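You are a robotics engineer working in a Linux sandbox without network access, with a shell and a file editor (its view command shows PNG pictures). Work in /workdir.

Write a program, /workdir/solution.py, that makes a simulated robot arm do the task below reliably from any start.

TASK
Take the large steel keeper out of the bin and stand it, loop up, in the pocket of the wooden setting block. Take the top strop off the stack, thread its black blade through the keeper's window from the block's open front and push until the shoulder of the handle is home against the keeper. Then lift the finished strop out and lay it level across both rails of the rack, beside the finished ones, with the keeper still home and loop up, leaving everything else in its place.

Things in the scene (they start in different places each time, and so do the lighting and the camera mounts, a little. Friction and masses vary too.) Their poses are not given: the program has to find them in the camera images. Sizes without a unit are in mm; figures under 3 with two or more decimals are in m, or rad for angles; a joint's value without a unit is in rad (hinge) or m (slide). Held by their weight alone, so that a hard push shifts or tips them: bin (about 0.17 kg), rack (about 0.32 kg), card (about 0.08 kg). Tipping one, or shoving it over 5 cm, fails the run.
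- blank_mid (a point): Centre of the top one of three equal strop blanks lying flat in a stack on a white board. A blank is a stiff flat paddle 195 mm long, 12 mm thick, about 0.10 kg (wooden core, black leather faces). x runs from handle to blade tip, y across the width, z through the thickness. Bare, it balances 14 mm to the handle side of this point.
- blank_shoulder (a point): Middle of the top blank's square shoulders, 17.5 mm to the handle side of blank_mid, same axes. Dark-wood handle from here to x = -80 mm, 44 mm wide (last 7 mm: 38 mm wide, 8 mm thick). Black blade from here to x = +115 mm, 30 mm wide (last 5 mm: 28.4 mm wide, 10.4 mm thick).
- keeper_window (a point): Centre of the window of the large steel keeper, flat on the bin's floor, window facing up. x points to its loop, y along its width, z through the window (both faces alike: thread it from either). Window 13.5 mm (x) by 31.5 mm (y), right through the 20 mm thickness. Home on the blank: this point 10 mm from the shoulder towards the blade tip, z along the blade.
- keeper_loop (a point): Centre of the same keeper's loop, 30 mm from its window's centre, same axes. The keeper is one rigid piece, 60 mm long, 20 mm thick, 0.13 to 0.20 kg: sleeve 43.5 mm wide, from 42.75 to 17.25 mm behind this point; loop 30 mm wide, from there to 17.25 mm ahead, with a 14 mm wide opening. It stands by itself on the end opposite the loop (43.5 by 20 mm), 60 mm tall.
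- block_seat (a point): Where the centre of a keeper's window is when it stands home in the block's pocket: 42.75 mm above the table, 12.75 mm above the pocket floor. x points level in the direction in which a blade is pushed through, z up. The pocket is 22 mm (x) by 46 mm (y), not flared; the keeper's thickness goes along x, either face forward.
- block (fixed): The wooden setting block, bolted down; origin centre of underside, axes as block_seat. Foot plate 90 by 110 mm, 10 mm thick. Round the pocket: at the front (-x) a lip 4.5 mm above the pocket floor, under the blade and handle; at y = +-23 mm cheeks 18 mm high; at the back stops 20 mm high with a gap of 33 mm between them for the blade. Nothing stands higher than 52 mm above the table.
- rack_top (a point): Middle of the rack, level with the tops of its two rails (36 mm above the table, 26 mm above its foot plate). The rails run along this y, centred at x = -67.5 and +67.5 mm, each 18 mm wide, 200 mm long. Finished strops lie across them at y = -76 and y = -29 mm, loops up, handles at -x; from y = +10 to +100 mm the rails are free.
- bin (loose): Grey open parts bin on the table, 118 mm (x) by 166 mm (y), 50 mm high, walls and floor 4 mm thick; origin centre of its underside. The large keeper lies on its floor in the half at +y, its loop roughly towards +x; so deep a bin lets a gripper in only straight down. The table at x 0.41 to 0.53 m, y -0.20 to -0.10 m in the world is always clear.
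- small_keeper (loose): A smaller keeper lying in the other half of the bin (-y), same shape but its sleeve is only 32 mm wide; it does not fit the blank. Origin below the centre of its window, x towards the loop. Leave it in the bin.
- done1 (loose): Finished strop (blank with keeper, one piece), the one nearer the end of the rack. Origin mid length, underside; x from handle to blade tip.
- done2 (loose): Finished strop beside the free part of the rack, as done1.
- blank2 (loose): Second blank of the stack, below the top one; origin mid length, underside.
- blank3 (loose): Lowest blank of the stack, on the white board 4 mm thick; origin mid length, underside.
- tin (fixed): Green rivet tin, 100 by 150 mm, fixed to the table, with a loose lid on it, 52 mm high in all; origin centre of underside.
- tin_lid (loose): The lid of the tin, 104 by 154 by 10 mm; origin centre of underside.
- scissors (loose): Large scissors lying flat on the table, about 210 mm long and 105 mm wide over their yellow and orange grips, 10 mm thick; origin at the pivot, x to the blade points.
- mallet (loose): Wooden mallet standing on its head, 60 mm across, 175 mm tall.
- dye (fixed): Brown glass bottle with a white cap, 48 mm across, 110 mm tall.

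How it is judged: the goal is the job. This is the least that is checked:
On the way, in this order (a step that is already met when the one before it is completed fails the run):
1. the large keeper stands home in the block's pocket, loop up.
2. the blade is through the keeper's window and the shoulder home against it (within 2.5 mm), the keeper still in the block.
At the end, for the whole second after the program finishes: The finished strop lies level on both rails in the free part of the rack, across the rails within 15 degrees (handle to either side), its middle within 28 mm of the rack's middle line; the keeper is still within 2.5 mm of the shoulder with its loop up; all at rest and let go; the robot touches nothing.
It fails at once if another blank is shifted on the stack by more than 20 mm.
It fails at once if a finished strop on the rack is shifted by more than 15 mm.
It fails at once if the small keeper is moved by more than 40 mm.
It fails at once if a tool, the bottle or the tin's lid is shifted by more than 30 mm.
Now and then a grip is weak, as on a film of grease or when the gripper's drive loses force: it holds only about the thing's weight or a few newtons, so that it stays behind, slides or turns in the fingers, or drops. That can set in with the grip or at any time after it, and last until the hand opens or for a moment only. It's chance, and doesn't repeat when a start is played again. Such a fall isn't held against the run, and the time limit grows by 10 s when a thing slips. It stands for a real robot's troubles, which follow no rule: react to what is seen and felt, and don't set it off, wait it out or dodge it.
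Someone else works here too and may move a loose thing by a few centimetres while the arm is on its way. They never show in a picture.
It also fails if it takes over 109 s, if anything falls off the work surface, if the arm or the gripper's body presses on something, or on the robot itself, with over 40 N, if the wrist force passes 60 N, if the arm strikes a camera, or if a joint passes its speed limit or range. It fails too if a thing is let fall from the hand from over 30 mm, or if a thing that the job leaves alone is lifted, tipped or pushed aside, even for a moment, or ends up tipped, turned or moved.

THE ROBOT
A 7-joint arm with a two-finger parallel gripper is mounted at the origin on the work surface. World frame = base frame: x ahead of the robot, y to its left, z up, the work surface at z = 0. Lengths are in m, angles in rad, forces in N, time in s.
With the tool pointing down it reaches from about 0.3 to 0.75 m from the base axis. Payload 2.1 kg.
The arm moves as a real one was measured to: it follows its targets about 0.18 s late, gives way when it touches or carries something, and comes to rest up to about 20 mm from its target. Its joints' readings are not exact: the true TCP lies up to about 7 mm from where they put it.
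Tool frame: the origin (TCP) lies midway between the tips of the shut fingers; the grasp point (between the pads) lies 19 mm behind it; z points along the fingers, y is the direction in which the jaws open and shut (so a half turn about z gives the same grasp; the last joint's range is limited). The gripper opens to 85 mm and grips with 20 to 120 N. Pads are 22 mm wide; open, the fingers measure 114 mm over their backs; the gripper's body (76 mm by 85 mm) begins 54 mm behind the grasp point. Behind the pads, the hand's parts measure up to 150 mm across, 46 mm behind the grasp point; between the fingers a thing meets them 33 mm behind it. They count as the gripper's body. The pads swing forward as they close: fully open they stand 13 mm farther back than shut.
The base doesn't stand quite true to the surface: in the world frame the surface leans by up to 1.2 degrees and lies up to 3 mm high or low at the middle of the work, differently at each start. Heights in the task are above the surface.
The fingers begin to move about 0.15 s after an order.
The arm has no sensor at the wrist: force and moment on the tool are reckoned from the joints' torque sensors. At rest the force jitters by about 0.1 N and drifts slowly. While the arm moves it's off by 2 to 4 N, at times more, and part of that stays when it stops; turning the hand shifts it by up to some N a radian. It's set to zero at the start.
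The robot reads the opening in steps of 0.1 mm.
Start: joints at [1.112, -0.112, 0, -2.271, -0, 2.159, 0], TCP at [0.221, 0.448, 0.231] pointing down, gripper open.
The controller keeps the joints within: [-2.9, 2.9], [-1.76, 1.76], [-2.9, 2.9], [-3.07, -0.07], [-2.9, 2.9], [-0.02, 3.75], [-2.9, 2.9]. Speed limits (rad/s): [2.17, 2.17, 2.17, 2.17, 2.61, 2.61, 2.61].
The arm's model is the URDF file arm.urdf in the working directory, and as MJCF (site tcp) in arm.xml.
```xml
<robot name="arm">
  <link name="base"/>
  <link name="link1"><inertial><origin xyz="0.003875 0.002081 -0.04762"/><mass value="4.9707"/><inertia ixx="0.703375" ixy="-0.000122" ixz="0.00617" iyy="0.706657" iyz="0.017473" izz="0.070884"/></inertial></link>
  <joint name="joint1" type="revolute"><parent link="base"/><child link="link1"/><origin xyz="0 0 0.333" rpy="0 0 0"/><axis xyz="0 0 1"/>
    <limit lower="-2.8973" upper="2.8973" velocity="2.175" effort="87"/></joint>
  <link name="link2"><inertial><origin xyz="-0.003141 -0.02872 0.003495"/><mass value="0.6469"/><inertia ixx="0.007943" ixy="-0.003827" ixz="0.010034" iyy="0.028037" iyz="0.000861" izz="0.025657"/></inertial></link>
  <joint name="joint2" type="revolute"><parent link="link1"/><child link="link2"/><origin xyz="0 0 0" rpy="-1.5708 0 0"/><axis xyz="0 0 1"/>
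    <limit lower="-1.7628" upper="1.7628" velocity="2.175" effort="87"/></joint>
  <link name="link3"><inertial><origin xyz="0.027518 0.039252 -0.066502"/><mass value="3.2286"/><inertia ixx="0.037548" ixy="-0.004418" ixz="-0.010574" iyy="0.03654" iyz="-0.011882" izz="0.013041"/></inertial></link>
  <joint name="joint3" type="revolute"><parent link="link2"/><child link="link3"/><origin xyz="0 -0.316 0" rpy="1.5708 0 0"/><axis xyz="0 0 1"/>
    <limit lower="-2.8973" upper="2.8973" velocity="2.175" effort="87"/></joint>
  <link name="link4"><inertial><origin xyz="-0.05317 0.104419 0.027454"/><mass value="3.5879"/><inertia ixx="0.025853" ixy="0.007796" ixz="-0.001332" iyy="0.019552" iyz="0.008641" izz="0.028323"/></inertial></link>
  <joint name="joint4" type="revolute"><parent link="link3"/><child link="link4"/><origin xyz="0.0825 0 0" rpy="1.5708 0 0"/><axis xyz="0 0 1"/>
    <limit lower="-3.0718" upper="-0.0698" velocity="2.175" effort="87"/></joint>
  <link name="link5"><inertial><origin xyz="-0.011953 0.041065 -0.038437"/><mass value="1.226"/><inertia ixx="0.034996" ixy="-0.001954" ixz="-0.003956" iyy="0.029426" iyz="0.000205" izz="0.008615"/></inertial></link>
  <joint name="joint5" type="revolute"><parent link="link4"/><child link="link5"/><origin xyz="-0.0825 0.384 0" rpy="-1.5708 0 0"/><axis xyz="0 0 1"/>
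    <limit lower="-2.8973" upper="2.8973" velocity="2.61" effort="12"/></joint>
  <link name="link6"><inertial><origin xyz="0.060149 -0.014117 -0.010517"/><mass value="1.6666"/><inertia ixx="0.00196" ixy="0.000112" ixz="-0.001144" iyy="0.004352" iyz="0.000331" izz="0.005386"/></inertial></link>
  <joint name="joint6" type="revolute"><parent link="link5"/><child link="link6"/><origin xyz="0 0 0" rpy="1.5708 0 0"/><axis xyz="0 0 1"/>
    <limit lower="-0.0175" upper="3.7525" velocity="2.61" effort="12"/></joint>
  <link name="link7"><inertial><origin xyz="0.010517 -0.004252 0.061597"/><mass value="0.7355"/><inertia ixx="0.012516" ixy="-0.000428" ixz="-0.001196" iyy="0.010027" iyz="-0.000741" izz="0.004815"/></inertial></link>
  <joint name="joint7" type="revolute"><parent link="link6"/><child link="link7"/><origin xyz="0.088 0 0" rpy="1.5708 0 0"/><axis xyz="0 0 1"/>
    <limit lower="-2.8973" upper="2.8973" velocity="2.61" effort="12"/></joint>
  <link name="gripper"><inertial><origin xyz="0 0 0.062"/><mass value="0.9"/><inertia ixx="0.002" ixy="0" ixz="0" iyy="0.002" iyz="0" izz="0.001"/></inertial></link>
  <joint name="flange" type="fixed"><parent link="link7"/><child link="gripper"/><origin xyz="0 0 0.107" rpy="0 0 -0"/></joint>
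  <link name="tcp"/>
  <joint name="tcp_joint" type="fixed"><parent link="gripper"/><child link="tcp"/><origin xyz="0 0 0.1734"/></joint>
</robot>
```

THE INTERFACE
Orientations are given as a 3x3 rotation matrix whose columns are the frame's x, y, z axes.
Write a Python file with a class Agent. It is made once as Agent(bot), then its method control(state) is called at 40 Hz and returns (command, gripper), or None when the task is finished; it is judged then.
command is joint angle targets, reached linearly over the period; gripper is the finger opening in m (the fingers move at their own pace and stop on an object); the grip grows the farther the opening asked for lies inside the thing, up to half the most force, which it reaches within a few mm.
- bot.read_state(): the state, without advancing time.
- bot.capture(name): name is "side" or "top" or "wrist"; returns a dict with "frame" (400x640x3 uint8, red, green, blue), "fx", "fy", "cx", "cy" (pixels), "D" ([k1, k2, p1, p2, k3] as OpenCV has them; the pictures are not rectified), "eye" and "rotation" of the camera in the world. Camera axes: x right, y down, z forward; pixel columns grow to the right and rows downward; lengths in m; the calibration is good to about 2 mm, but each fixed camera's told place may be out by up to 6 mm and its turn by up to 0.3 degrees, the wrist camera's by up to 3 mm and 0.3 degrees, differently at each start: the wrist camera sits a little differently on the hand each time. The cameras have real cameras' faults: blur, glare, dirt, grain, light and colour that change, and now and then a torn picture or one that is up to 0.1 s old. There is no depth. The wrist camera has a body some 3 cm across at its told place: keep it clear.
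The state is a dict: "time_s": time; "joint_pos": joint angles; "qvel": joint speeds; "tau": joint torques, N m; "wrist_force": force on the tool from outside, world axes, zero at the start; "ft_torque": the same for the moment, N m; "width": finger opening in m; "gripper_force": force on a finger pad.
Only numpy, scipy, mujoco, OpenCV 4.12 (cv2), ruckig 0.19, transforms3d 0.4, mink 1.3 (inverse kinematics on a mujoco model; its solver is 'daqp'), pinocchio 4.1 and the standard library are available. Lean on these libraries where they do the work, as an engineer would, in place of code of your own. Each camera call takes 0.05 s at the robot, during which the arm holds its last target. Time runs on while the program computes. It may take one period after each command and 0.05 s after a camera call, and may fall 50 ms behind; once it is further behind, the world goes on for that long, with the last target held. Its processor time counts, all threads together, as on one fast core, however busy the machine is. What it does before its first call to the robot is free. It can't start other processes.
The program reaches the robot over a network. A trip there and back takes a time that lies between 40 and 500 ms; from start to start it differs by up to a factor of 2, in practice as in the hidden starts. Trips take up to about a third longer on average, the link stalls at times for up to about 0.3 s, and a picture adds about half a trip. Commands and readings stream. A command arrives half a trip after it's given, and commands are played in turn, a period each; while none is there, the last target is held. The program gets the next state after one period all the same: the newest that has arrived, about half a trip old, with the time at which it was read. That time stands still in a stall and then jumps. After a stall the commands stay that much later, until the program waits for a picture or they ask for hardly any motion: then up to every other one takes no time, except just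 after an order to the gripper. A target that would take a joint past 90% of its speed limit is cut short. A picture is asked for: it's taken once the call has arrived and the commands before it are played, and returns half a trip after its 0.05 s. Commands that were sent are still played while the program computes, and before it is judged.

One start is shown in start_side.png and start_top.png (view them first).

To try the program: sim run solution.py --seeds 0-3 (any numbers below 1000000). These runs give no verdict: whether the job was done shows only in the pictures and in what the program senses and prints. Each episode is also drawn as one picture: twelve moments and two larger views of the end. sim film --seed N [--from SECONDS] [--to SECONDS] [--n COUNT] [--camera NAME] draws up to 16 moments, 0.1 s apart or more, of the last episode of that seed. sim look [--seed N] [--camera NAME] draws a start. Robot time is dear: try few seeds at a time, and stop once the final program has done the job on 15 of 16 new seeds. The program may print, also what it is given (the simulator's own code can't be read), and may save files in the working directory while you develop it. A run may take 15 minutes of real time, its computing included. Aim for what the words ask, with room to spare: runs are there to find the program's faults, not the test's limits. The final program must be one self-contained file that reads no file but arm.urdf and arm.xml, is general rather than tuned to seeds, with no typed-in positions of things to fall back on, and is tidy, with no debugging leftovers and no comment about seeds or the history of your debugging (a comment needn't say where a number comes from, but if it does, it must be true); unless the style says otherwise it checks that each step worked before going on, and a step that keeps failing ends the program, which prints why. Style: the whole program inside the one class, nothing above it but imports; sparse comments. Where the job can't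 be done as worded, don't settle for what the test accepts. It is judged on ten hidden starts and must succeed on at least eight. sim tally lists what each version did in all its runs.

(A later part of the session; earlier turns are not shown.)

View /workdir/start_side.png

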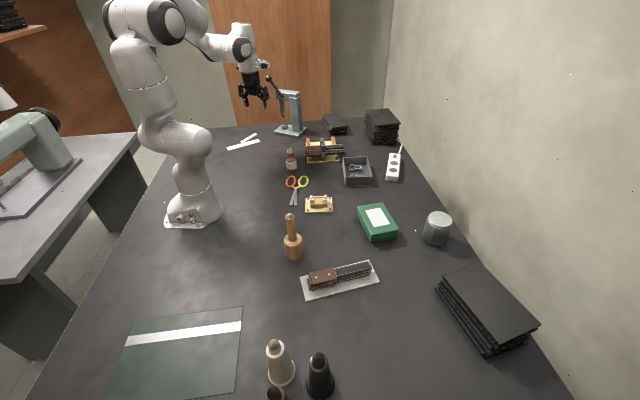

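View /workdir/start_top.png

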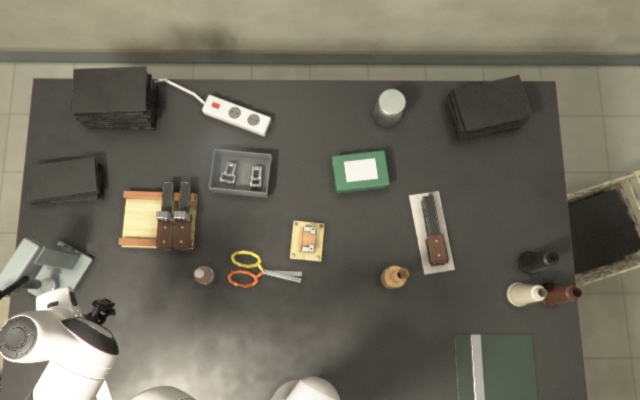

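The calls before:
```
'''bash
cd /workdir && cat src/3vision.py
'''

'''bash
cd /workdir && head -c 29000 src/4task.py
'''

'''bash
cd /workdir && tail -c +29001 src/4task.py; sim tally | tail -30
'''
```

```text
    # ---- geometry ----

    @staticmethod
    def pose(x=0.0, y=0.0, z=0.0, yaw=0.0, pitch=0.0, roll=0.0):
        out = np.eye(4)
        out[:3, :3] = Rotation.from_euler("ZYX", [yaw, pitch, roll]).as_matrix()
        out[:3, 3] = x, y, z
        return out

    @staticmethod
    def twist(vector):
        out = np.eye(4)
        out[:3, :3] = cv2.Rodrigues(np.array(vector[3:], float))[0]
        out[:3, 3] = vector[:3]
        return out

    @staticmethod
    def between(a, b):
        """Shift and rotation vector that lead from a to b, in a's axes."""
        step = np.linalg.inv(a) @ b
        return np.r_[step[:3, 3], Rotation.from_matrix(step[:3, :3]).as_rotvec()]

    @staticmethod
    def apply(pose, points):
        return np.asarray(points) @ pose[:3, :3].T + pose[:3, 3]

    @staticmethod
    def heading(pose):
        return np.arctan2(pose[1, 0], pose[0, 0])

    @staticmethod
    def shape(outlines, boxes=(), spacing=2.0, tints=()):
        """Edge points, the boxes that hide them, and areas that are coloured (+) or grey (-); all in mm."""
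        points, tangents = [], []
        for line in outlines:
            line = np.array(line, float)
            for a, b in zip(line, line[1:]):
                length = np.linalg.norm(b - a)
                n = max(1, int(length / spacing))
                points += [a + (b - a) * (i + 0.5) / n for i in range(n)]
                tangents += [(b - a) / length] * n
        spots = [(x / 1000, y / 1000, 0, weight / 100) for x0, x1, y0, y1, weight in tints
                 for x in np.linspace(x0, x1, 10) for y in np.linspace(y0, y1, 10)]
        return SimpleNamespace(points=np.array(points) / 1000, tangents=np.array(tangents),
                               spots=np.reshape(spots, (-1, 4)),
                               boxes=np.reshape(boxes, (-1, 3, 2)) / 1000)

    def build_shapes(self):
        def rect(x0, x1, y0, y1, z):
            return [(x0, y0, z), (x1, y0, z), (x1, y1, z), (x0, y1, z), (x0, y0, z)]

        def top(box):
            return rect(*box[:4], box[5])

        def disc(x, y, z, r):
            return [(x + r * np.cos(a), y + r * np.sin(a), z) for a in np.linspace(0, 2 * np.pi, 17)]

        def pair(x0, x1, y0, y1, z0, z1):
            return [(x0, x1, y0, y1, z0, z1), (x0, x1, -y1, -y0, z0, z1)]

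        # The keeper's edges are bevelled, so its faces look a little smaller than it is.
        half = [(-12.5, 21.5, 10), (12.5, 21.5, 10), (12.5, 14.75, 10), (47, 14.75, 10)]
        face = [half + [(x, -y, z) for x, y, z in half[::-1]] + half[:1], rect(-7, 7, -16, 16, 10),
                rect(12.5, 37.25, -7.25, 7.25, 10)]
        keeper = [(-12.75, 12.75, -21.75, 21.75, -10, 10), (12.75, 47.25, -15, 15, -10, 10)]
        crown = [rect(-9.75, 9.75, -14.75, 14.75, 47.25)]
        crown += [rect(-9.75, 9.75, s * 15, s * 21.5, 12.75)[1:] for s in (-1, 1)]
        # On its narrow side the keeper tips over until the loop's end touches down.
        flank = [self.apply(self.pose(pitch=0.193), rect(x0, x1, -9.75, 9.75, z))
                 for x0, x1, z in ((-12.5, 12.5, 21.75), (-6.75, 6.75, 21.75), (13, 47, 15))]
        throat = [[(-9.9, s * y, z) for y, z in line] for s in (-1, 1)
                  for line in ([(7.25, 24), (7.25, 12.6), (0, 12.6)], [(14.75, 24), (14.75, 12.6), (21.5, 12.6)])]
        posts = pair(-7.6, 10.5, 23.5, 33.7, 10, 48.6) + pair(11.5, 23.4, 17, 33.7, 10, 50.6)
        plate = (-41.2, 48.8, -55, 55, 0, 10)
        screws = [disc(x, y, 15, 4.85) for x in (-32.3, 39.9) for y in (-45.1, 45.1)]
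        screws += [disc(17.5, y, 52, 3.1) for y in (-28.1, 28.1)]
        walls = pair(-59, 59, 79, 83, 0, 50) + [(x, x + 4, -83, 83, 0, 50) for x in (-59, 55)]
        small_keeper = (-30, 30, -60, -24, 0, 24)
        front = [[(-41.2, -55, 0), (-41.2, 55, 0)]]
        rails = [(x - 9, x + 9, -100, 100, -26, 0) for x in (-67.5, 67.5)]
        free_rails = [[(a, 0, 0), (a, 100, 0), (b, 100, 0), (b, 0, 0)] for a, b, *_ in rails]
        blank = [(-73, 0, -21.9, 21.9, -6, 6), (0, 115, -15, 15, -6, 6), (-80, -73, -19, 19, -4, 4)]
        handle = [top(blank[0])] + 3 * [disc(x, 0, 6.4, 3.15) for x in (-57.9, -17.8)]
        handle_tints = [(-70, -2, -20, 20, 0.2), (2, 40, -13, 13, -0.2)]
        pad = [[(-11, 42.4, -46), (-11, 42.4, -21)], [(-6, 42.5, -14.4), (6, 42.5, -14.4)],
               [(11, 42.5, -21), (11, 42.5, -40)], [(-11, 48.8, -19), (-11, 48.8, -46)]]
        pad += 3 * [[(-11, 43, -19), (-11, 48.8, -19)]]
        pads = [[(x, s * y, z) for x, y, z in line] for line in pad for s in (-1, 1)]
        return SimpleNamespace(
            pads=self.shape(pads, spacing=1.0),
            keeper=self.shape(face, keeper, 1.5),
            crown=self.shape(crown, [(*b[4:], *b[2:4], *b[:2]) for b in keeper], 1.0, [(-7, 7, -12, 12, -0.6)]),
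            flank=self.shape(flank, spacing=1.5),
            throat=self.shape(throat, spacing=0.7),
            block=self.shape([top(b) for b in [plate] + posts] + screws + front,
                             posts + [plate, (-17, 23, -33, 33, 10, 30)], tints=[(-35, 42, -50, 50, 0.4)]),
            bin=self.shape([rect(-58, 58, -82, 82, 50)], walls + [small_keeper], tints=[(-45, 45, -70, 70, -0.8)]),
            rim=self.shape([rect(-59, 59, -83, 83, 49), rect(-55, 55, -79, 79, 49)], spacing=4.0),
            board=self.shape([rect(-115, 115, -45, 45, 4)], tints=[(-90, -25, -15, 15, 0.2), (0, 100, -35, 35, -0.3)]),
            blank=self.shape(handle + [rect(0, 110, -15, 15, 6)[:4]], blank, tints=handle_tints),
            handle=self.shape(handle, blank, tints=handle_tints),
            rack=self.shape(free_rails + 3 * [line[1:3] for line in free_rails], rails,
                            tints=[(-74, 74, 0, 98, 0.5), (-76, -8, -97, 0, 0.4), (-74, 74, 106, 125, -0.2),
                                   (-76, -8, -130, -108, -0.2)]))

    # ---- vision ----

    @staticmethod
    def project(view, points):
        local = (points - view.pose[:3, 3]) @ view.pose[:3, :3]
        flat = local[..., :2] / np.maximum(local[..., 2:], 0.01)
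        x, y = flat[..., 0], flat[..., 1]
        k1, k2, p1, p2, k3 = view.distortion
        r2 = np.minimum(x * x + y * y, 1.5)
        gain = 1 + r2 * (k1 + r2 * (k2 + r2 * k3)) + 2 * (p1 * y + p2 * x)
        return np.stack([x * gain + p2 * r2, y * gain + p1 * r2], -1) * view.focal + view.centre

    def plan_view(self, view, grid):
        pixels = self.project(view, grid).astype(np.float32)
        plan = cv2.remap(view.log, pixels, None, cv2.INTER_LINEAR, borderMode=cv2.BORDER_REPLICATE)
        coarse = grid[1::3, 1::3]
        seen = self.visible(view, coarse.reshape(-1, 3), view.solids).reshape(coarse.shape[:2])
        return plan, cv2.resize(seen.astype(np.float32), plan.shape[1::-1])

    def search(self, view, shape, guess, reach, turns, cell=0.0015):
        """Best match of a shape's main face, slid and turned in the xy plane of the guess."""
        on_face = abs(shape.points[:, 2] - shape.points[0, 2]) < 0.02
        points, tangents = shape.points[on_face], shape.tangents[on_face]
        rim = int(np.linalg.norm(np.r_[points[:, :2], shape.spots[:, :2]], axis=1).max() / cell) + 2
        nx, ny = (np.broadcast_to(reach, 2) / cell).astype(int)
        x, y = np.meshgrid(np.arange(-nx - rim, nx + rim + 1) * cell, np.arange(-ny - rim, ny + rim + 1) * cell)
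        plan, seen = self.plan_view(view, self.apply(guess, np.stack([x, y, np.full_like(x, points[:, 2].mean())], -1)))
        gx, gy = cv2.Sobel(plan, -1, 1, 0), cv2.Sobel(plan, -1, 0, 1)
        xx, yy, xy = (np.einsum("ijk,ijk->ij", a, b) for a, b in ((gx, gx), (gy, gy), (gx, gy)))
        field = np.dstack([xx - yy, 2 * xy]) / (xx + yy + 0.5 + 3 * np.median(xx + yy))[..., None]
        hue = plan - plan.mean(2, keepdims=True)
        colour = np.linalg.norm(hue - np.median(hue[::4, ::4], (0, 1)), axis=2)
        field = np.dstack([field, np.tanh((2 * colour / np.percentile(colour[::4, ::4], 95).clip(0.1)) ** 2)])
        field *= seen[..., None]
        best = -1.0, guess
        for turn in turns:
            spin = self.pose(yaw=turn)
            at = np.rint(self.apply(spin, points)[:, :2] / cell).astype(int) + rim
            tx, ty, _ = self.apply(spin, tangents).T
            template = np.zeros((2 * rim + 1, 2 * rim + 1, 3), np.float32)
            np.add.at(template[..., :2], (at[:, 1], at[:, 0]), np.c_[ty * ty - tx * tx, -2 * tx * ty] / len(at))
            at = np.rint(self.apply(spin, shape.spots[:, :3])[:, :2] / cell).astype(int) + rim
            np.add.at(template[..., 2], (at[:, 1], at[:, 0]), shape.spots[:, 3])
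            _, score, _, (i, j) = cv2.minMaxLoc(cv2.matchTemplate(field, template, cv2.TM_CCORR))
            if score > best[0]:
                best = score, guess @ self.pose((i - nx) * cell, (j - ny) * cell, yaw=turn)
        return best[1], best[0]

    def visible(self, view, points, solids):
        pixels = self.project(view, points)
        seen = ((pixels > 5) & (pixels < np.array(view.image.shape[1::-1]) - 6)).all(1)
        for boxes, pose in solids:
            back = np.linalg.inv(pose)
            start = self.apply(back, points)
            ray = self.apply(back, view.pose[:3, 3]) - start + 1e-12
            low, high = ((boxes[:, :, side, None] - start.T) / ray.T for side in (0, 1))
            enter, leave = np.minimum(low, high).max(1), np.maximum(low, high).min(1)
            seen &= (np.minimum(leave, 1) - np.maximum(enter, 0) < 0.005).all(0)
        return seen

    def fit(self, view, shape, guess, spread, windows=(8, 4, 2.5, 2)):
        """Pull a pose onto the picture's edges; also returns the share of edge points that agree."""
        spread, state = np.array(spread, float), np.zeros(6)
        seen = self.visible(view, self.apply(guess, shape.points), [(shape.boxes, guess), *view.solids])
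        if seen.sum() < max(15, 0.1 * len(seen)):
            return guess, 0.0
        points, tangents = shape.points[seen], shape.tangents[seen]
        rows = np.arange(len(points))

        def place(change, local=points):
            return self.project(view, self.apply(guess @ self.twist(change * spread), local))

        for window in windows:
            pixels = place(state)
            along = place(state, points + 1e-4 * tangents) - pixels
            along /= np.linalg.norm(along, axis=1, keepdims=True) + 1e-12
            normal = along[:, ::-1] * (1, -1)
            steps = np.arange(-window - 2, window + 2.1, 0.5)
            probes = pixels[:, None] + steps[:, None] * normal[:, None]
            strips = [cv2.remap(view.image, (probes + k * along[:, None]).astype(np.float32), None, cv2.INTER_CUBIC,
                                borderMode=cv2.BORDER_REPLICATE) for k in (-1.5, 0, 1.5)]
            profile = sum(strips) / 3
            slope = np.linalg.norm(profile[:, 2:] - profile[:, :-2], axis=2)
            left, mid, right, steps = slope[:, :-2], slope[:, 1:-1], slope[:, 2:], steps[2:-2]
            merit = np.sqrt(mid) * (mid >= np.maximum(left, right)) * np.exp(-0.7 * (steps / window) ** 2)
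            pick = rows, merit.argmax(1)
            shift = 0.25 * (left - right)[pick] / np.minimum((left - 2 * mid + right)[pick], -1e-6)
            edges = pixels + (steps[pick[1]] + shift.clip(-0.5, 0.5))[:, None] * normal
            floor = np.maximum(1.0 + 0.04 * profile.mean((1, 2)), 2 * view.grain)
            trust = (merit[pick] > 0) * mid[pick] ** 2 / (mid[pick] ** 2 + floor ** 2)
            slopes = np.stack([((place(state + 0.01 * e) - pixels) * normal).sum(1) * 100 for e in np.eye(6)], 1)
            for _ in range(5):
                miss = ((edges - place(state)) * normal).sum(1)
                weight = 0.5 * trust / (1 + (miss / (0.3 * window)) ** 2)
                state = state + np.linalg.solve(slopes.T * weight @ slopes + np.eye(6),
                                                slopes.T @ (weight * miss) - state)
        askew = np.linalg.norm((strips[2] - strips[0])[:, 2:-2][pick], axis=1) / 3 - 0.5 * view.grain
        share = np.mean((abs(miss) < 1) * (askew < 0.3 * mid[pick]) * (2.5 * trust - 0.9).clip(0, 1))
        return guess @ self.twist(state * spread), share

    def match(self, view, shape, guess, reach, turn, spread=RESTING, cell=0.0015):
        turns = np.linspace(-turn, turn, 1 + 2 * round(turn / (40 * cell)))
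        rough, score = self.search(view, shape, guess, reach, turns, cell)
        sight = view.pose[:3, 3] - self.apply(rough, shape.points.mean(0))
        found, share = self.best(self.fit(view, shape, self.pose(*sight * k) @ rough, spread) for k in (0, -0.025, 0.025))
        return found, share * min(1.0, score / 0.4)

    def locate(self, shape, guess, reach=0.05, turn=0.4, spread=RESTING):
        for _ in range(2):
            view = yield from self.look()
            found, share = self.match(view, shape, guess, reach, turn, spread)
            self.note("locate", found, share)  #D
            if share > 0.52:
                return found, view
        return None, view

    @staticmethod
    def best(fits):
        return max(fits, key=lambda fit: fit[1])

    @staticmethod
    def masked(view, solids):
        return SimpleNamespace(**{**vars(view), "solids": solids})

    def level(self, pose, z=None):
        return self.pose(*pose[:2, 3], pose[2, 3] if z is None else z, np.arctan2(-pose[0, 1], pose[1, 1]))

    def calibrate_mount(self, views):
        """Shift the wrist camera so that the open pads appear where they are."""
        view = self.masked(views[-1], [])
        view.image = 10 * np.exp(np.mean([v.log for v in views], 0) / 2)
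        shifts = (-0.002, 0, 0.002)
        pads, share = self.best(self.fit(view, self.shapes.pads, view.hand @ self.pose(x, y), [0.002] * 3 + [1e-5] * 3,
                                         (4, 2.5, 2)) for x in shifts for y in shifts)
        if share > 0.3:
            self.mount = np.linalg.inv(pads) @ view.hand @ self.mount
        self.note("mount", self.mount, share)  #D

    def update_bin(self, view):
        found, share = self.best(self.match(view, self.shapes.rim, self.level(self.bin, z), 0.05, 0.16, cell=0.002)
                                 for z in (-0.007, 0, 0.007))
        self.note("bin", found, share)  #D
        if share > 0.4:
            self.bin = self.level(found)

    def block_in(self, view, keeper):
        view = self.masked(view, view.solids + [(self.shapes.keeper.boxes, keeper)])
        shifts = (-0.004, 0, 0.004)
        return self.best(self.fit(view, self.shapes.block, self.block @ self.pose(x, y), self.RESTING)
                         for x in shifts for y in shifts)

    def pocket_shows_steel(self, view, block):
        """Is the colour over the pocket nearer that of the steel caps than that of the wooden plate?"""
        def warmth(xs, ys, z):
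            u, v = self.project(view, self.apply(block, [(x, y, z) for x in xs for y in ys])).astype(int).T
            return np.median(view.log[v.clip(0, 399), u.clip(0, 639)] @ (1, 0, -1))

        span = np.linspace(-0.006, 0.006, 7)
        pocket, wood = warmth(span, span, 0.09), warmth(span - 0.032, 4 * span, 0.01)
        steel = warmth(span, (-0.031, -0.028, 0.028, 0.031), 0.0486)
        self.note("warmth", pocket, wood, steel)  #D
        return abs(pocket - steel) < abs(pocket - wood) + 0.03

    def in_hand(self, view, shape):
        """Measure the held part afresh; returns its slide and turn in the fingers, infinite if it is not seen."""
        expected = view.hand @ self.grasp.held
        found, share = self.fit(view, shape, expected, self.GRIPPED)
        calm = not self.grip_changed()
        if share < 0.5 or not calm:
            turned = (view.hand @ self.pose(pitch=a) @ self.grasp.held for a in np.arange(-0.42, 0.43, 0.07))
            starts = [self.search(view, shape, guess @ self.pose(z=z), (0.02, 0), [0], 0.001)[0]
                      for guess in turned for z in (0, -0.005)]
            found, share = self.best([(found, share + 0.12 * calm)]
                                     + [self.fit(view, shape, start, self.GRIPPED) for start in starts])
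        change = self.between(expected, found)
        self.note("in hand", np.linalg.inv(view.hand) @ found, share, calm)  #D
        if share < 0.45:
            return np.inf, np.inf
        slide, turn = np.linalg.norm(change[:3]), abs(change[4])
        if calm and slide < 0.007 and turn < 0.08:
            # Depth and pitch are hard to see from the hand; a calm grip has kept them.
            change *= (0, 1, 0, 0, 0, 1)
        self.grasp.held, self.grasp.seen = self.grasp.held @ self.twist(change), found
        self.grasp.force, self.grasp.shaken = self.state["gripper_force"], False
        return slide, turn

    def keeper_gap(self, view, blank):
        """Distance from the shoulder to the upright keeper on the blade, infinite if none is seen near it."""
        shape, view = (self.shapes.throat, self.masked(view, [])) if self.grasp else (self.shapes.crown, view)
        keeper, share = self.best(self.fit(view, shape, blank @ self.pose(0.01 + gap, 0, -0.0005),
                                           (0.002, 0.0007, 0.0003, 0.01, 0.003, 0.02), (4, 2.5, 2))
                                  for gap in np.arange(0, 0.013 if self.grasp else 0.055, 0.002))
        self.note("gap", np.linalg.inv(blank) @ keeper, share)  #D
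        return self.between(blank, keeper)[0] - 0.01 if share > (0.25 if self.grasp else 0.5) else np.inf

    def rack_in(self, view):
        """The rack, from the handles of its two finished strops and then from its rails."""
        slots = [self.pose(-0.004, y, 0.006) for y in (-0.076, -0.029)]
        first, share = self.match(view, self.shapes.handle, self.rack @ slots[1], 0.075, 0.3)
        second, other = self.best(self.match(view, self.shapes.handle, first @ self.pose(y=y), (0.015, 0.006), 0.06)
                                  for y in (-0.047, 0.047))
        self.note("handles", first, share, second, other)  #D
        if min(share, other) < 0.5:
            return None
        if self.between(first, second)[1] < 0:
            first, second = second, first
        rough = self.level((first @ np.linalg.inv(slots[0]) + second @ np.linalg.inv(slots[1])) / 2)
        rails, share = self.fit(view, self.shapes.rack, rough, (0.004, 0.001, 0.001, 0.003, 0.003, 0.005), (12, 6, 3, 2))
        self.note("rack", rough, rails, share, self.rack)  #D
        return self.level(rails) if share > 0.4 else rough

    def bare_strip(self, view):
        """The plainest strip of table away from the clear spot, to lay a blank on for a new grip."""
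        x, y = np.meshgrid(np.arange(0.38, 0.62, 0.004), np.arange(-0.1, 0.4, 0.004))
        plan, _ = self.plan_view(view, np.stack([x, y, np.zeros_like(x)], -1))
        edges = sum(cv2.Sobel(plan, -1, i, 1 - i) ** 2 for i in (0, 1)).sum(2)
        clutter = cv2.blur(edges, (23, 53)) + 0.1 * cv2.blur(edges, (35, 65))
        clutter[(x < 0.44) | (x > 0.57) | (y < 0.03) | (y > 0.28)] = np.inf
        at = np.unravel_index(clutter.argmin(), x.shape)
        return self.pose(x[at], y[at], 0.006, -np.pi / 2) @ self.pose(-0.0175)
```

```text
    # ---- the job ----

    def run(self):
        for attempt in range(self.ATTEMPTS):
            try:
                if attempt:
                    yield from self.recover()
                while self.stage != "racked":
                    yield from {"unknown": self.survey, "loose": self.handle_keeper,
                                "seated": self.thread_blank, "threaded": self.rack_strop}[self.stage]()
                print("The finished strop lies on the rack.")
                return
            except self.Setback as problem:
                self.report(problem)
        print(f"Giving up after {self.ATTEMPTS} setbacks, with the keeper's stage at '{self.stage}'.")

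    def report(self, problem):
        print(f"At {self.state['time_s']:.1f} s: {problem}.")
        self.note("SETBACK " + str(problem))  #D

    def recover(self):
        """Stop, then leave the hand either empty and clear, or with the blank soundly held."""
        if self.grasp:
            self.grasp.watched = False
        yield from self.halt()
        if self.grasp and self.grasp.name == "keeper":
            yield from self.lay_keeper()
        elif self.grasp:
            if not self.grasp.doubted and self.blank_sits_well((yield from self.look())):
                self.grasp.doubted = True
                return
            yield from self.lay_blank()
        yield from self.release(0.012 if self.opening == 0 else 0.0)
        yield from self.move(self.raised(self.target, max(0.0, 0.11 - self.target[2, 3])), learn=False)

    def survey(self):
        shapes, top = self.shapes, self.capture("top")

        def rough(shape, z=0.0, yaw=0.0):
            turns = yaw + np.arange(-0.36, 0.37, 0.06)
            return self.search(top, shape, self.pose(0.54, 0, z), (0.2, 0.5), turns, 0.003)[0]

        block, self.bin, self.rack = rough(shapes.block, yaw=-np.pi / 2), rough(shapes.bin), rough(shapes.rack, 0.036)
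        self.blank = self.stack = rough(shapes.board) @ self.pose(-0.0175, 0, 0.034)
        self.parking = self.bare_strip(top)
        self.note("top", block, self.bin, self.stack, self.rack, self.parking)  #D
        self.opening = 0.085
        over_block = self.down(block[0, 3] + 0.035, block[1, 3], 0.11)
        yield from self.move(self.raised(over_block, 0.1), over_block, blend=0.1)
        self.block, block_view = yield from self.locate(shapes.block, block, 0.04, 0.15)
        if self.block is None:
            raise self.Setback("the block was not found")
        in_bin = self.pose(-0.017, 0.04, 0.014)
        yield from self.move(self.bin @ in_bin @ self.down(0.05, 0, 0.1))
        bin_view = yield from self.look()
        self.update_bin(bin_view)
        keeper, share = self.match(bin_view, shapes.keeper, self.bin @ in_bin, 0.04, 0.7)
        self.note("locate", keeper, share)  #D
        self.keeper = self.bin @ in_bin
        self.calibrate_mount([block_view, bin_view])
        self.stage = "loose"
        yield from self.handle_keeper(keeper if share > 0.55 else None)

    def seat(self, x=0.0, y=0.0, z=0.0):
        return self.block @ self.pose(x, y, self.SEAT_HEIGHT + z)

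    def scan(self, around, candidates):
        """Hunt for a fallen part; the candidates are (shape, height above the table, least share)."""
        self.opening = 0.085
        for dx, dy in ((0, 0), (0.1, 0), (-0.08, 0), (0, 0.15), (0, -0.15)):
            x, y = np.clip(around[0, 3] + dx, 0.33, 0.68), np.clip(around[1, 3] + dy, -0.45, 0.45)
            x = min(x, np.sqrt(0.71 ** 2 - y ** 2))
            yield from self.travel(self.down(x + 0.03, y, 0.2), 0.2)
            view = yield from self.look()
            if np.hypot(x - self.bin[0, 3], y - self.bin[1, 3]) < 0.1:
                self.update_bin(view)
            view.solids += [(np.array([[(-0.11, 0.11), (-0.105, -0.003), (-0.036, 0.016)]]), self.rack),
                            (np.array([[(-0.085, 0.0), (-0.025, 0.025), (-0.034, -0.003)]]), self.stack)]
            fits = []
            for shape, height, need in candidates:
                guess = self.pose(x + 0.02, y, height + self.block[2, 3])
                found, share = self.match(view, shape, guess, (0.13, 0.18), np.pi, self.FALLEN, 0.0025)
                self.note("scan", found, share)  #D
                fits.append((found, -1 if self.is_lookalike(shape, found) else share - need, shape))
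            found, margin, shape = self.best(fits)
            if margin > 0 and shape is self.shapes.handle:
                # The handle looks much the same either way round; the blade decides.
                ways = found, found @ self.pose(-0.0757, yaw=np.pi)
                found, _ = self.best(self.fit(view, self.shapes.blank, way @ self.pose(pitch=a), self.FALLEN)
                                     for way in ways for a in (-0.08, 0, 0.08))
            if margin > 0:
                return found, shape
        raise self.Setback("the fallen part was not found")

    def is_lookalike(self, shape, found):
        """Could this fit be of the small keeper, the block's caps, a finished strop or the next blank?"""
        if shape is self.shapes.handle:
            x, y, z = self.between(self.stack, found)[:3]
            next_blank = np.hypot(x, y) < 0.02 and -0.03 < z < -0.007
            x, y, _ = self.between(self.rack, found)[:3]
            return next_blank or abs(x) < 0.05 and -0.1 < y < -0.01
        x, y, _ = self.between(self.bin, found)[:3]
        if shape is not self.shapes.keeper:
            at_bin = abs(x) < 0.075 and abs(y) < 0.1 and not (abs(x) < 0.045 and -0.01 < y < 0.07)
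            near = min(np.linalg.norm((found - other)[:2, 3]) - size
                       for other, size in ((self.block, 0.06), (self.rack, 0.13), (self.stack, 0.13)))
            return at_bin or near < 0 or found[2, 2] < 0.98 or abs(found[2, 3] - 0.02) > 0.02
        return abs(x) < 0.05 and -0.075 < y < -0.02

    def reach_for(self, shape, pose, grasp, hover):
        """Hover and look until the part stays put, then bring the open fingers round it."""
        for _ in range(3):
            leaning = pose[2, 2] < 0.998
            pose = pose if leaning else self.level(pose)
            above = self.raised(pose @ grasp, hover)
            far = np.linalg.norm((above - self.target)[:2, 3]) > 0.07
            yield from self.travel(above, max(self.target[2, 3], 0.11) if far else 0.0)
            found, _ = yield from self.locate(shape, pose, 0.05, 0.3, self.FALLEN if leaning else self.RESTING)
            if found is None:
                raise self.Setback("the part to be gripped is not where it was")
            pose, moved = found, np.linalg.norm((found - pose)[:3, 3])
            if moved < 0.01:
                break
        yield from self.move(self.raised(pose @ grasp, hover), learn=False)
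        yield from self.move(self.raised(pose @ grasp, 0.02))
        yield from self.move(pose @ grasp, speed=0.04, learn=False)
        yield from self.settle(0.0009)
        return pose

    def pick(self, shape, pose, grasp, hover, width, weight, lift=True):
        """Grip a part and lift it a little; if the grip proves weak, put it back and grip again."""
        opening, name = self.opening, "blank" if shape is self.shapes.handle else "keeper"
        for _ in range(3):
            pose = yield from self.reach_for(shape, pose, grasp, hover)
            part = pose @ self.upright if shape is self.shapes.crown else pose
            setattr(self, name, part)
            try:
                yield from self.grip(name, part, width, weight)
                if lift:
                    yield from self.test_lift()
                return
            except self.Setback as problem:
                self.report(problem)
            self.opening = opening
            yield from self.release(0.0)
        raise self.Setback(f"no sound grip on the {name}")

    def test_lift(self):
        start = self.target
        yield from self.move(self.raised(start, 0.011), speed=0.03, learn=False)
        yield from self.wait(0.25)
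        if self.grasp.shaken:
            yield from self.move(start, speed=0.025, learn=False)
            yield from self.wait(0.2)
            yield from self.release(0.008)
            raise self.Setback("the grip weakened as the part was lifted")

    # ---- the keeper ----

    def handle_keeper(self, keeper=None):
        """Lay it on the clear spot, grip it aslant and swing it upright into the pocket."""
        shape = self.shapes.keeper
        if keeper is None:
            if np.linalg.norm((self.keeper - self.block)[:2, 3]) < 0.04 and (yield from self.keeper_is_seated()):
                return
            keeper, shape = yield from self.scan(self.keeper, [
                (shape, 0.012, 0.65), (shape, 0.045, 0.68), (self.shapes.crown, 0.013, 0.75), (self.shapes.flank, 0.024, 0.7)])
        if shape is self.shapes.flank:
            yield from self.topple_keeper(keeper)
            return
        if shape is self.shapes.crown:
            if np.cos(self.heading(keeper) + 0.5) < 0:
                keeper = keeper @ self.pose(yaw=np.pi)
            self.opening = 0.05
            yield from self.pick(shape, self.level(keeper), self.down(z=0.026), 0.045, 0.03, 1.6)
        else:
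            self.keeper = keeper
            while np.linalg.norm(keeper[:2, 3] - self.CLEAR_SPOT) > 0.03 or abs(self.heading(keeper)) > 0.4:
                keeper = yield from self.shift_keeper(keeper)
            self.opening = 0.055
            yield from self.pick(shape, keeper, self.down(0.025, tilt=np.pi / 4), 0.025, 0.03, 1.6)
        yield from self.insert_keeper()
        if not (yield from self.keeper_is_seated()):
            raise self.Setback("the keeper does not stand in the pocket")

    def clearance(self, hand, opening):
        """Least distance between the open fingertips and the things beside which a keeper may lie."""
        across = np.outer((-1, 1), opening / 2 + np.linspace(0, 0.014, 6)).ravel()
        tips = self.apply(hand, [(x, y, 0) for x in np.linspace(-0.011, 0.011, 7) for y in across])
        gaps = []
        for pose, shape in ((self.bin, self.shapes.bin), (self.block, self.shapes.block)):
            local = self.apply(np.linalg.inv(pose), tips)[:, None]
            gaps.append(np.maximum(shape.boxes[..., 0] - local, local - shape.boxes[..., 1]).max(2).min())
        return min(gaps)

    def shift_keeper(self, keeper):
        # Place along the keeper, fingertip height, turn of the jaws, width; the last two have a finger in the window.
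        options = [(0.0275, -0.0025, 0, 0.03), (0.002, -0.0025, 0, 0.0435)]
        options += [(x, z, turn, width) for turn in (np.pi / 2, -np.pi / 2)
                    for x, z, width in ((0.01725, -0.001, 0.06), (0.027, 0.003, 0.0405), (-0.00975, 0.003, 0.006))]

        def merit(option):
            hand = keeper @ self.down(option[0], 0, *option[1:3])
            return abs(self.heading(hand)) < 2.2, min(self.clearance(hand, option[3] + 0.008), -0.0015)

        x, z, turn, width = max(options, key=merit)
        self.note("option", x, turn)  #D
        self.opening = width + (0.005 if z > 0 else 0.009)
        grasp = self.down(x, 0, z - self.tip_setback(width), turn)
        yield from self.pick(self.shapes.keeper, keeper, grasp, 0.052, width, 1.6)
        flat = (yield from self.lay_keeper(turn)) and width == 0.03
        yield from self.release(0.009 if turn else 0.026)
        if flat:
            yield from self.lower(0.005)
        else:
            yield from self.move(self.raised(self.target, 0.06))
        guess = self.level(self.keeper, None if flat else self.block[2, 3] + 0.01)
        keeper, view = yield from self.locate(self.shapes.keeper, guess, 0.04, 0.3)
        yield from self.move(self.raised(self.target, 0.04 if flat else 0.0), learn=False)
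        if keeper is None:
            raise self.Setback("the keeper does not lie on the clear spot as planned")
        # With the fingertips on the table, the keeper's apparent height shows the camera's offset along the hand.
        error = self.between(view.hand, keeper)[2] + self.tip_setback(self.state["width"]) + 0.01
        self.note("depth error", error * 1000, flat)  #D
        if flat and abs(error) < 0.004:
            self.mount = self.pose(-0.4 * error, 0, -error) @ self.mount
        self.keeper = keeper
        return keeper

    def topple_keeper(self, flank):
        """Set a keeper that lies on its narrow side down aslant, so that it tips onto its face."""
        self.opening = 0.036
        grasp = self.down(0.018, 0, -0.001, np.pi * (np.cos(self.heading(flank)) < 0))
        yield from self.pick(self.shapes.flank, self.level(flank), grasp, 0.045, 0.02, 1.6)
        spot = self.pose(*self.CLEAR_SPOT, self.block[2, 3] + 0.045, roll=-0.6) @ self.down(0.018)
        yield from self.travel(spot, 0.105)
        yield from self.lower(0.02)
        yield from self.release(0.065)
        yield from self.move(self.target @ self.pose(z=-0.05), learn=False)

    def lay_keeper(self, yaw=0.0):
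        """Lower the held keeper onto the clear spot; tells whether it was seen to sit flat in the fingers."""
        tilt = np.pi / 4 if 0.5 < -self.grasp.held[2, 0] < 0.93 else 0.0
        along = np.linalg.inv(self.grasp.held)[0, 3]
        spot = self.pose(*self.CLEAR_SPOT, self.block[2, 3] + 0.008) @ self.down(along, 0, 0, yaw, tilt)
        yield from self.travel(self.raised(spot, 0.045), 0.105)
        slide, turn = self.in_hand((yield from self.look()), self.shapes.keeper)
        flat = slide < 0.005 and turn < 0.1 and self.carried()[2, 2] > 0.99
        if flat:
            yield from self.move(self.raised(spot, 0.012))
        yield from self.lower((self.target - spot)[2, 3] + 0.003)
        return flat

    def insert_keeper(self):
        """Down between the cheeks ahead of the pocket, back against the stops, and down along them."""
        def at(x, y, z):
            return self.carrying(self.seat(x, y, z) @ self.upright)

        def height():
            return self.between(self.seat(), self.carried())[2]

        yield from self.travel(at(-0.005, 0, 0.032), 0.115)
        for x, y in ((-0.005, 0), (-0.009, 0.0013), (-0.009, -0.0013)):
            yield from self.settle(0.002)
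            view = yield from self.look()
            if view.hand[2, 2] > -0.95 or self.grip_changed():
                slide, turn = self.in_hand(view, self.shapes.keeper)
                if slide > 0.02 or turn > 0.2:
                    raise self.Setback("the keeper has turned in the fingers")
            block, share = self.block_in(view, self.carried())
            self.note("block", block, share)  #D
            if share < 0.42:
                continue
            self.block = block
            yield from self.move(at(x, y, 0.025))
            yield from self.settle()
            yield from self.move(at(x, y, 0.011), speed=0.03, learn=False)
            yield from self.rest()
            self.note("in block", self.between(self.seat(), self.carried())[:3] * 1000)  #D
            if height() < 0.0135:
                yield from self.move(at(0.005, y, 0.01), at(0.004, y - 0.001, -0.006),
                                     speed=0.025, blend=0.001, learn=False)
                yield from self.rest()
                self.note("in block", self.between(self.seat(), self.carried())[:3] * 1000)  #D
                if height() < 0.0038:
                    yield from self.move(at(0.001, y - 0.0005, height() - 0.002), learn=False)
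                    yield from self.release(0.03)
                    return
            yield from self.move(at(x, y, 0.03), speed=0.08, learn=False)
        raise self.Setback("the keeper does not go into the pocket")

    def keeper_is_seated(self):
        self.opening = 0.085
        yield from self.travel(self.block @ self.down(0.0, 0, 0.11), 0.11)
        for _ in range(2):
            view = yield from self.look()
            block, share = self.block_in(view, self.seat() @ self.upright)
            crown, seen = self.fit(view, self.shapes.crown, block @ self.pose(z=self.SEAT_HEIGHT),
                                   (0.001, 0.0015, 0.001, 0.003, 0.01, 0.03))
            offset = self.between(block, crown)[:3] - (0, 0, self.SEAT_HEIGHT)
            self.note("seated", block, share, offset * 1000, seen)  #D
            if min(share, seen) > 0.45 and abs(offset).max() < 0.0032 and self.pocket_shows_steel(view, block):
                self.block, self.window_offset, self.stage = block, offset[1].clip(-0.0015, 0.0015), "seated"
                return True
        self.stage = "loose"
        return False

    # ---- the blank ----

    def in_keeper(self, blank):
        x, y, z, _, _, yaw = self.between(self.seat(), blank)
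        return -self.BLADE - 0.008 < x < 0 and abs(y) < 0.02 and z < 0.02 and abs(yaw) < 0.2

    def take_blank(self):
        shapes, self.opening = self.shapes, 0.064
        expected = self.level(self.blank)
        if np.linalg.norm((expected - self.stack)[:2, 3]) < 0.03:
            expected = self.level(self.stack)
        blank = None
        if expected[2, 3] < 0.06:
            yield from self.travel(self.level(expected, self.TRAVEL_HEIGHT) @ self.down())
            blank, _ = yield from self.locate(shapes.blank, expected, 0.06)
        if blank is None or abs((blank - expected)[2, 3]) > (0.012 if self.blank is self.stack else 0.007):
            blank, _ = yield from self.scan(expected, [(shapes.handle, z, 0.6) for z in (0.008, 0.035)])
        if np.linalg.norm((blank - self.stack)[:2, 3]) < 0.07 and self.blank is self.stack:
            self.stack = blank.copy()
        self.blank = blank
        # The fingertips stay above the underside, clear of the next blank.
        grasp = self.down(-0.019, 0, -0.0028 - self.tip_setback(0.044))
        hover, weight = (0.06, 2.6) if self.stage == "threaded" else (0.035, 1.0)
        yield from self.pick(shapes.handle, blank, grasp, hover, 0.044, weight, lift=not self.in_keeper(blank))

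    def blank_sits_well(self, view):
        slide, _ = self.in_hand(view, self.shapes.handle)
        under_pads = np.linalg.inv(self.grasp.held)[:3, 3]
        return (slide < 0.01 and abs(self.grasp.held[2, 0]) < 0.12 and self.state["gripper_force"] > self.FIRM
                and -0.03 < under_pads[0] < -0.014 and under_pads[2] < -0.0015)

    def carry_blank(self, pose, speed):
        self.grasp.watched, self.grasp.force = True, self.state["gripper_force"]
        yield from self.travel(self.carrying(pose), speed=speed)
        self.grasp.watched = False

    def lay_blank(self):
        """Set a badly held blank down: in the keeper if that will bear it, else on the table."""
        if self.in_keeper(self.carried()):
            depth = self.tip()[0]
            if depth > self.BLADE - 0.02:
                yield from self.move(self.blade_at(depth, 0, 0), speed=0.03, learn=False)
                return
            yield from self.move(self.blade_at(-0.025, 0, 0), speed=0.08, learn=False)
        rest = self.raised(self.parking, self.block[2, 3]) @ self.down(-0.019, 0, -0.004)
        # Backing away on the way down lets a drooping blade trail out flat.
        yield from self.travel(self.raised(rest, 0.135) @ self.pose(0.04), 0.17, 0.35)
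        yield from self.move(self.raised(rest, 0.025), speed=0.08, learn=False)
        yield from self.lower(0.025)

    def blade_at(self, x, y, z):
        return self.carrying(self.seat(x - self.BLADE, y, z))

    def tip(self):
        return self.between(self.seat(), self.carried() @ self.pose(self.BLADE))[:3]

    def lift_off_height(self, lag):
        """The tip's height as it left the keeper: the pad force falls in step with the blank's flex until then."""
        tip = self.grasp.held @ self.pose(self.BLADE)
        heights = np.array([self.between(self.seat(), self.forward(r["joint_pos"]) @ tip)[2] for r in self.history])
        extra = np.array([r["gripper_force"] for r in self.history]) - self.state["gripper_force"]
        late = (extra > 0.1 * extra[0]) & (extra < 0.7 * extra[0])
        if extra[0] < 0.08 or len(set(extra[late])) < 2:
            return heights[0] + 0.85 * lag
        return np.clip(np.polyfit(extra[late], heights[late], 1)[1], heights[0] + 0.3 * lag, heights[0] + 2 * lag)

    def aim_blade(self):
        """Find the blade tip's true height by resting it on the keeper's top, then bring it before the window."""
        y, top = self.window_offset, 0.05325
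        yield from self.carry_blank(self.seat(0.003 - self.BLADE, y, top + 0.014), 0.45)
        if not self.blank_sits_well((yield from self.look())):
            raise self.Setback("the blank has moved in the fingers")
        yield from self.move(self.blade_at(0.003, y, top + 0.01))
        yield from self.settle(0.001)
        try:
            lag = yield from self.lower(0.012)
        except self.Setback:
            if self.grasp:
                self.grasp.doubted, self.stage = True, "loose"
            raise
        self.history, clear = [self.state], self.raised(self.target, lag + 0.009)
        self.note("touch", self.tip() * 1000, lag * 1000)  #D
        yield from self.move(clear, speed=0.03, learn=False)
        yield from self.wait(0.4)
        if self.grasp.shaken:
            raise self.Setback("the grip weakened while the blade was aimed")
        droop = self.lift_off_height(lag) - top
        self.note("touch droop", droop * 1000)  #D
        self.grasp.held = self.grasp.held @ self.pose(-0.03) @ self.pose(pitch=droop / 0.138) @ self.pose(0.03)
        yield from self.move(clear, self.blade_at(-0.021, y, top + 0.005), self.blade_at(-0.019, y, 0),
                             speed=0.12, blend=0.002, learn=False)
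        yield from self.settle(0.0005, self.apply(self.grasp.held, (self.BLADE, 0, 0)))

    def push_blade(self, aim):
        """Advance on a short leash, so that a snag meets little force, until the shoulder stops the blade."""
        lead, trail = self.tip()[0], deque(maxlen=26)
        for tick in range(500):
            depth = self.tip()[0]
            trail.append(depth)
            if tick % 30 == 0: self.note("tip", self.tip() * 1000)  #D
            speed, leash = (0.07, 0.035) if depth > 0.02 else (0.025, 0.012)
            lead = min(lead + speed * self.PERIOD, depth + leash, self.BLADE + 0.003)
            yield self.command(self.blade_at(lead, *aim), learn=False)
            if len(trail) == trail.maxlen and depth - trail[10] < 0.0008:
                self.note("stopped", self.tip() * 1000)  #D
                if depth > self.BLADE - 0.017:
                    return aim
                aim = yield from self.wiggle(depth, aim)
                self.note("freed", aim * 1000, self.tip() * 1000)  #D
                lead = depth + 0.009
                trail.clear()
                yield from self.move(self.blade_at(lead, *aim), learn=False)
        raise self.Setback("the blade does not slide home")

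    def wiggle(self, depth, aim):
        """Circle ever wider under a light, pulsing push until the blade goes on; returns a better aim."""
        for now in np.arange(0, 9, self.PERIOD):
            radius = min(0.008 * now, 0.002 + 0.0005 * now)
            spot = aim + radius * np.array([np.sin(5 * now), 0.9 * np.cos(5 * now)])
            yield self.command(self.blade_at(depth + 0.005 + 0.003 * np.cos(17 * now), *spot), learn=False)
            if self.tip()[0] > depth + 0.0032:
                return aim + (0.7 * (self.tip()[1:] - aim)).clip(-0.0025, 0.0025)
        self.grasp.doubted = True
        raise self.Setback("the blade does not find the window")

    def thread_blank(self):
        if not self.grasp:
            yield from self.take_blank()
        if self.in_keeper(self.carried()):
            yield from self.move(self.blade_at(self.tip()[0], self.window_offset, 0), speed=0.05, learn=False)
        else:
            yield from self.aim_blade()
        aim = np.array([self.window_offset, 0.0])
        for _ in range(3):
            aim = yield from self.push_blade(aim)
            eased = self.blade_at(self.tip()[0] + 0.001, *aim)
            view = yield from self.look()
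            calm = not self.grasp.shaken
            sound = self.blank_sits_well(view) and calm
            if self.keeper_gap(view, self.grasp.seen) < 0.0025:
                break
        else:
            self.grasp.doubted = True
            raise self.Setback("the shoulder is not seen home against the keeper")
        self.stage = "threaded"
        yield from self.move(eased, learn=False)
        if not sound:
            yield from self.release()
            raise self.Setback("the blank moved in the fingers while it was pushed")

    def rack_strop(self):
        def slot(x=0.0, z=0.0, nose_up=0.0):
            return self.rack @ self.pose(*self.RACK_SLOT) @ self.pose(x, 0, z, pitch=-nose_up)

        if not self.grasp:
            yield from self.take_blank()
        self.load = 2.6
        if self.in_keeper(self.carried()):
            yield from self.test_lift()
            yield from self.move(self.raised(self.target, 0.014), speed=0.08, learn=False)
        yield from self.carry_blank(slot(0.04, 0.088, 0.04), 0.35)
        for _ in range(4):
            view = yield from self.look()
            if not self.blank_sits_well(view):
                raise self.Setback("the strop has moved in the fingers")
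            gap = self.keeper_gap(view, self.grasp.seen)
            view.solids.append((self.shapes.blank.boxes + (-0.002, 0.002), self.carried()))
            rack = self.rack_in(view)
            if rack is None:
                continue
            self.rack, moved = rack, np.linalg.norm((rack - self.rack)[:2, 3])
            if moved < 0.008 and self.between(slot(), self.carried())[2] < 0.07:
                break
            yield from self.move(self.carrying(slot(0.02, 0.065, 0.02)))
        else:
            raise self.Setback("the rack was not made out")
        yield from self.move(self.carrying(slot(0, 0.012)))
        if 0.002 < gap < np.inf or self.keeper_slid:
            # The far rail catches the hanging keeper and slides it back to the shoulder.
            yield from self.move(*(self.carrying(slot(x, 0.002)) for x in (0, 0.055, 0)),
                                 speed=0.05, blend=0, learn=False)
        yield from self.lower((self.target - self.carrying(slot()))[2, 3] + 0.002)
        yield from self.release()
        yield from self.move(self.raised(self.target, 0.07), slot(0.02, 0.085) @ self.down(), learn=False)
        strop, view = yield from self.locate(self.shapes.handle, slot(), 0.025, 0.3)
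        if strop is None:
            raise self.Setback("the strop is not seen lying on the rack")
        self.blank, miss = strop, abs(self.between(slot(), strop))
        self.note("laid", self.between(slot(), strop) * 1000)  #D
        gap = self.keeper_gap(view, strop)
        if gap > 0.002:
            gap = min(gap, self.keeper_gap((yield from self.look()), strop))
        if gap == np.inf:
            self.stage = "loose"
            raise self.Setback("the keeper is no longer on the blade")
        self.keeper_slid = gap > 0.002
        if self.keeper_slid or (miss > (0.015, 0.018, 0.007, 0.06, 0.06, 0.17)).any():
            raise self.Setback("the strop does not lie right, or its keeper is not home")
        self.stage = "racked"
```

```text
version 1, e0.py: 2 runs, on seeds 0-1; peak wrist force 0 N, highest fall 0 mm, largest shift of a thing to be left alone 0 mm
version 2, e1.py: 1 runs, on seeds 1; peak wrist force 2 N, highest fall 0 mm, largest shift of a thing to be left alone 0 mm
version 3, e0.py: 12 runs, on seeds 2-13; peak wrist force 0 N, highest fall 0 mm, largest shift of a thing to be left alone 0 mm
version 4, dev.py: 1 runs, on seeds 1; peak wrist force 24 N, highest fall 0 mm, largest shift of a thing to be left alone 0 mm
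version 5, dev.py: 4 runs, on seeds 3-6; peak wrist force 15 N, highest fall 19 mm, largest shift of a thing to be left alone 2 mm
version 6, dev.py: 4 runs, on seeds 5,7-9; peak wrist force 20 N, highest fall 1 mm, largest shift of a thing to be left alone 25 mm
version 7, dev.py: 4 runs, on seeds 9-12; peak wrist force 16 N, highest fall 27 mm, largest shift of a thing to be left alone 3 mm
version 8, dev.py: 4 runs, on seeds 12-15; peak wrist force 16 N, highest fall 2 mm, largest shift of a thing to be left alone 0 mm
version 9, dev.py: 4 runs, on seeds 12-15; peak wrist force 16 N, highest fall 62 mm, largest shift of a thing to be left alone 18 mm
version 10, dev.py: 4 runs, on seeds 12-15; peak wrist force 16 N, highest fall 51 mm, largest shift of a thing to be left alone 1 mm
version 11, dev.py: 4 runs, on seeds 12-15; peak wrist force 16 N, highest fall 50 mm, largest shift of a thing to be left alone 1 mm
version 12, dev.py: 4 runs, on seeds 12,16-18; peak wrist force 16 N, highest fall 36 mm, largest shift of a thing to be left alone 0 mm
The program as it stands hasn't run.
```

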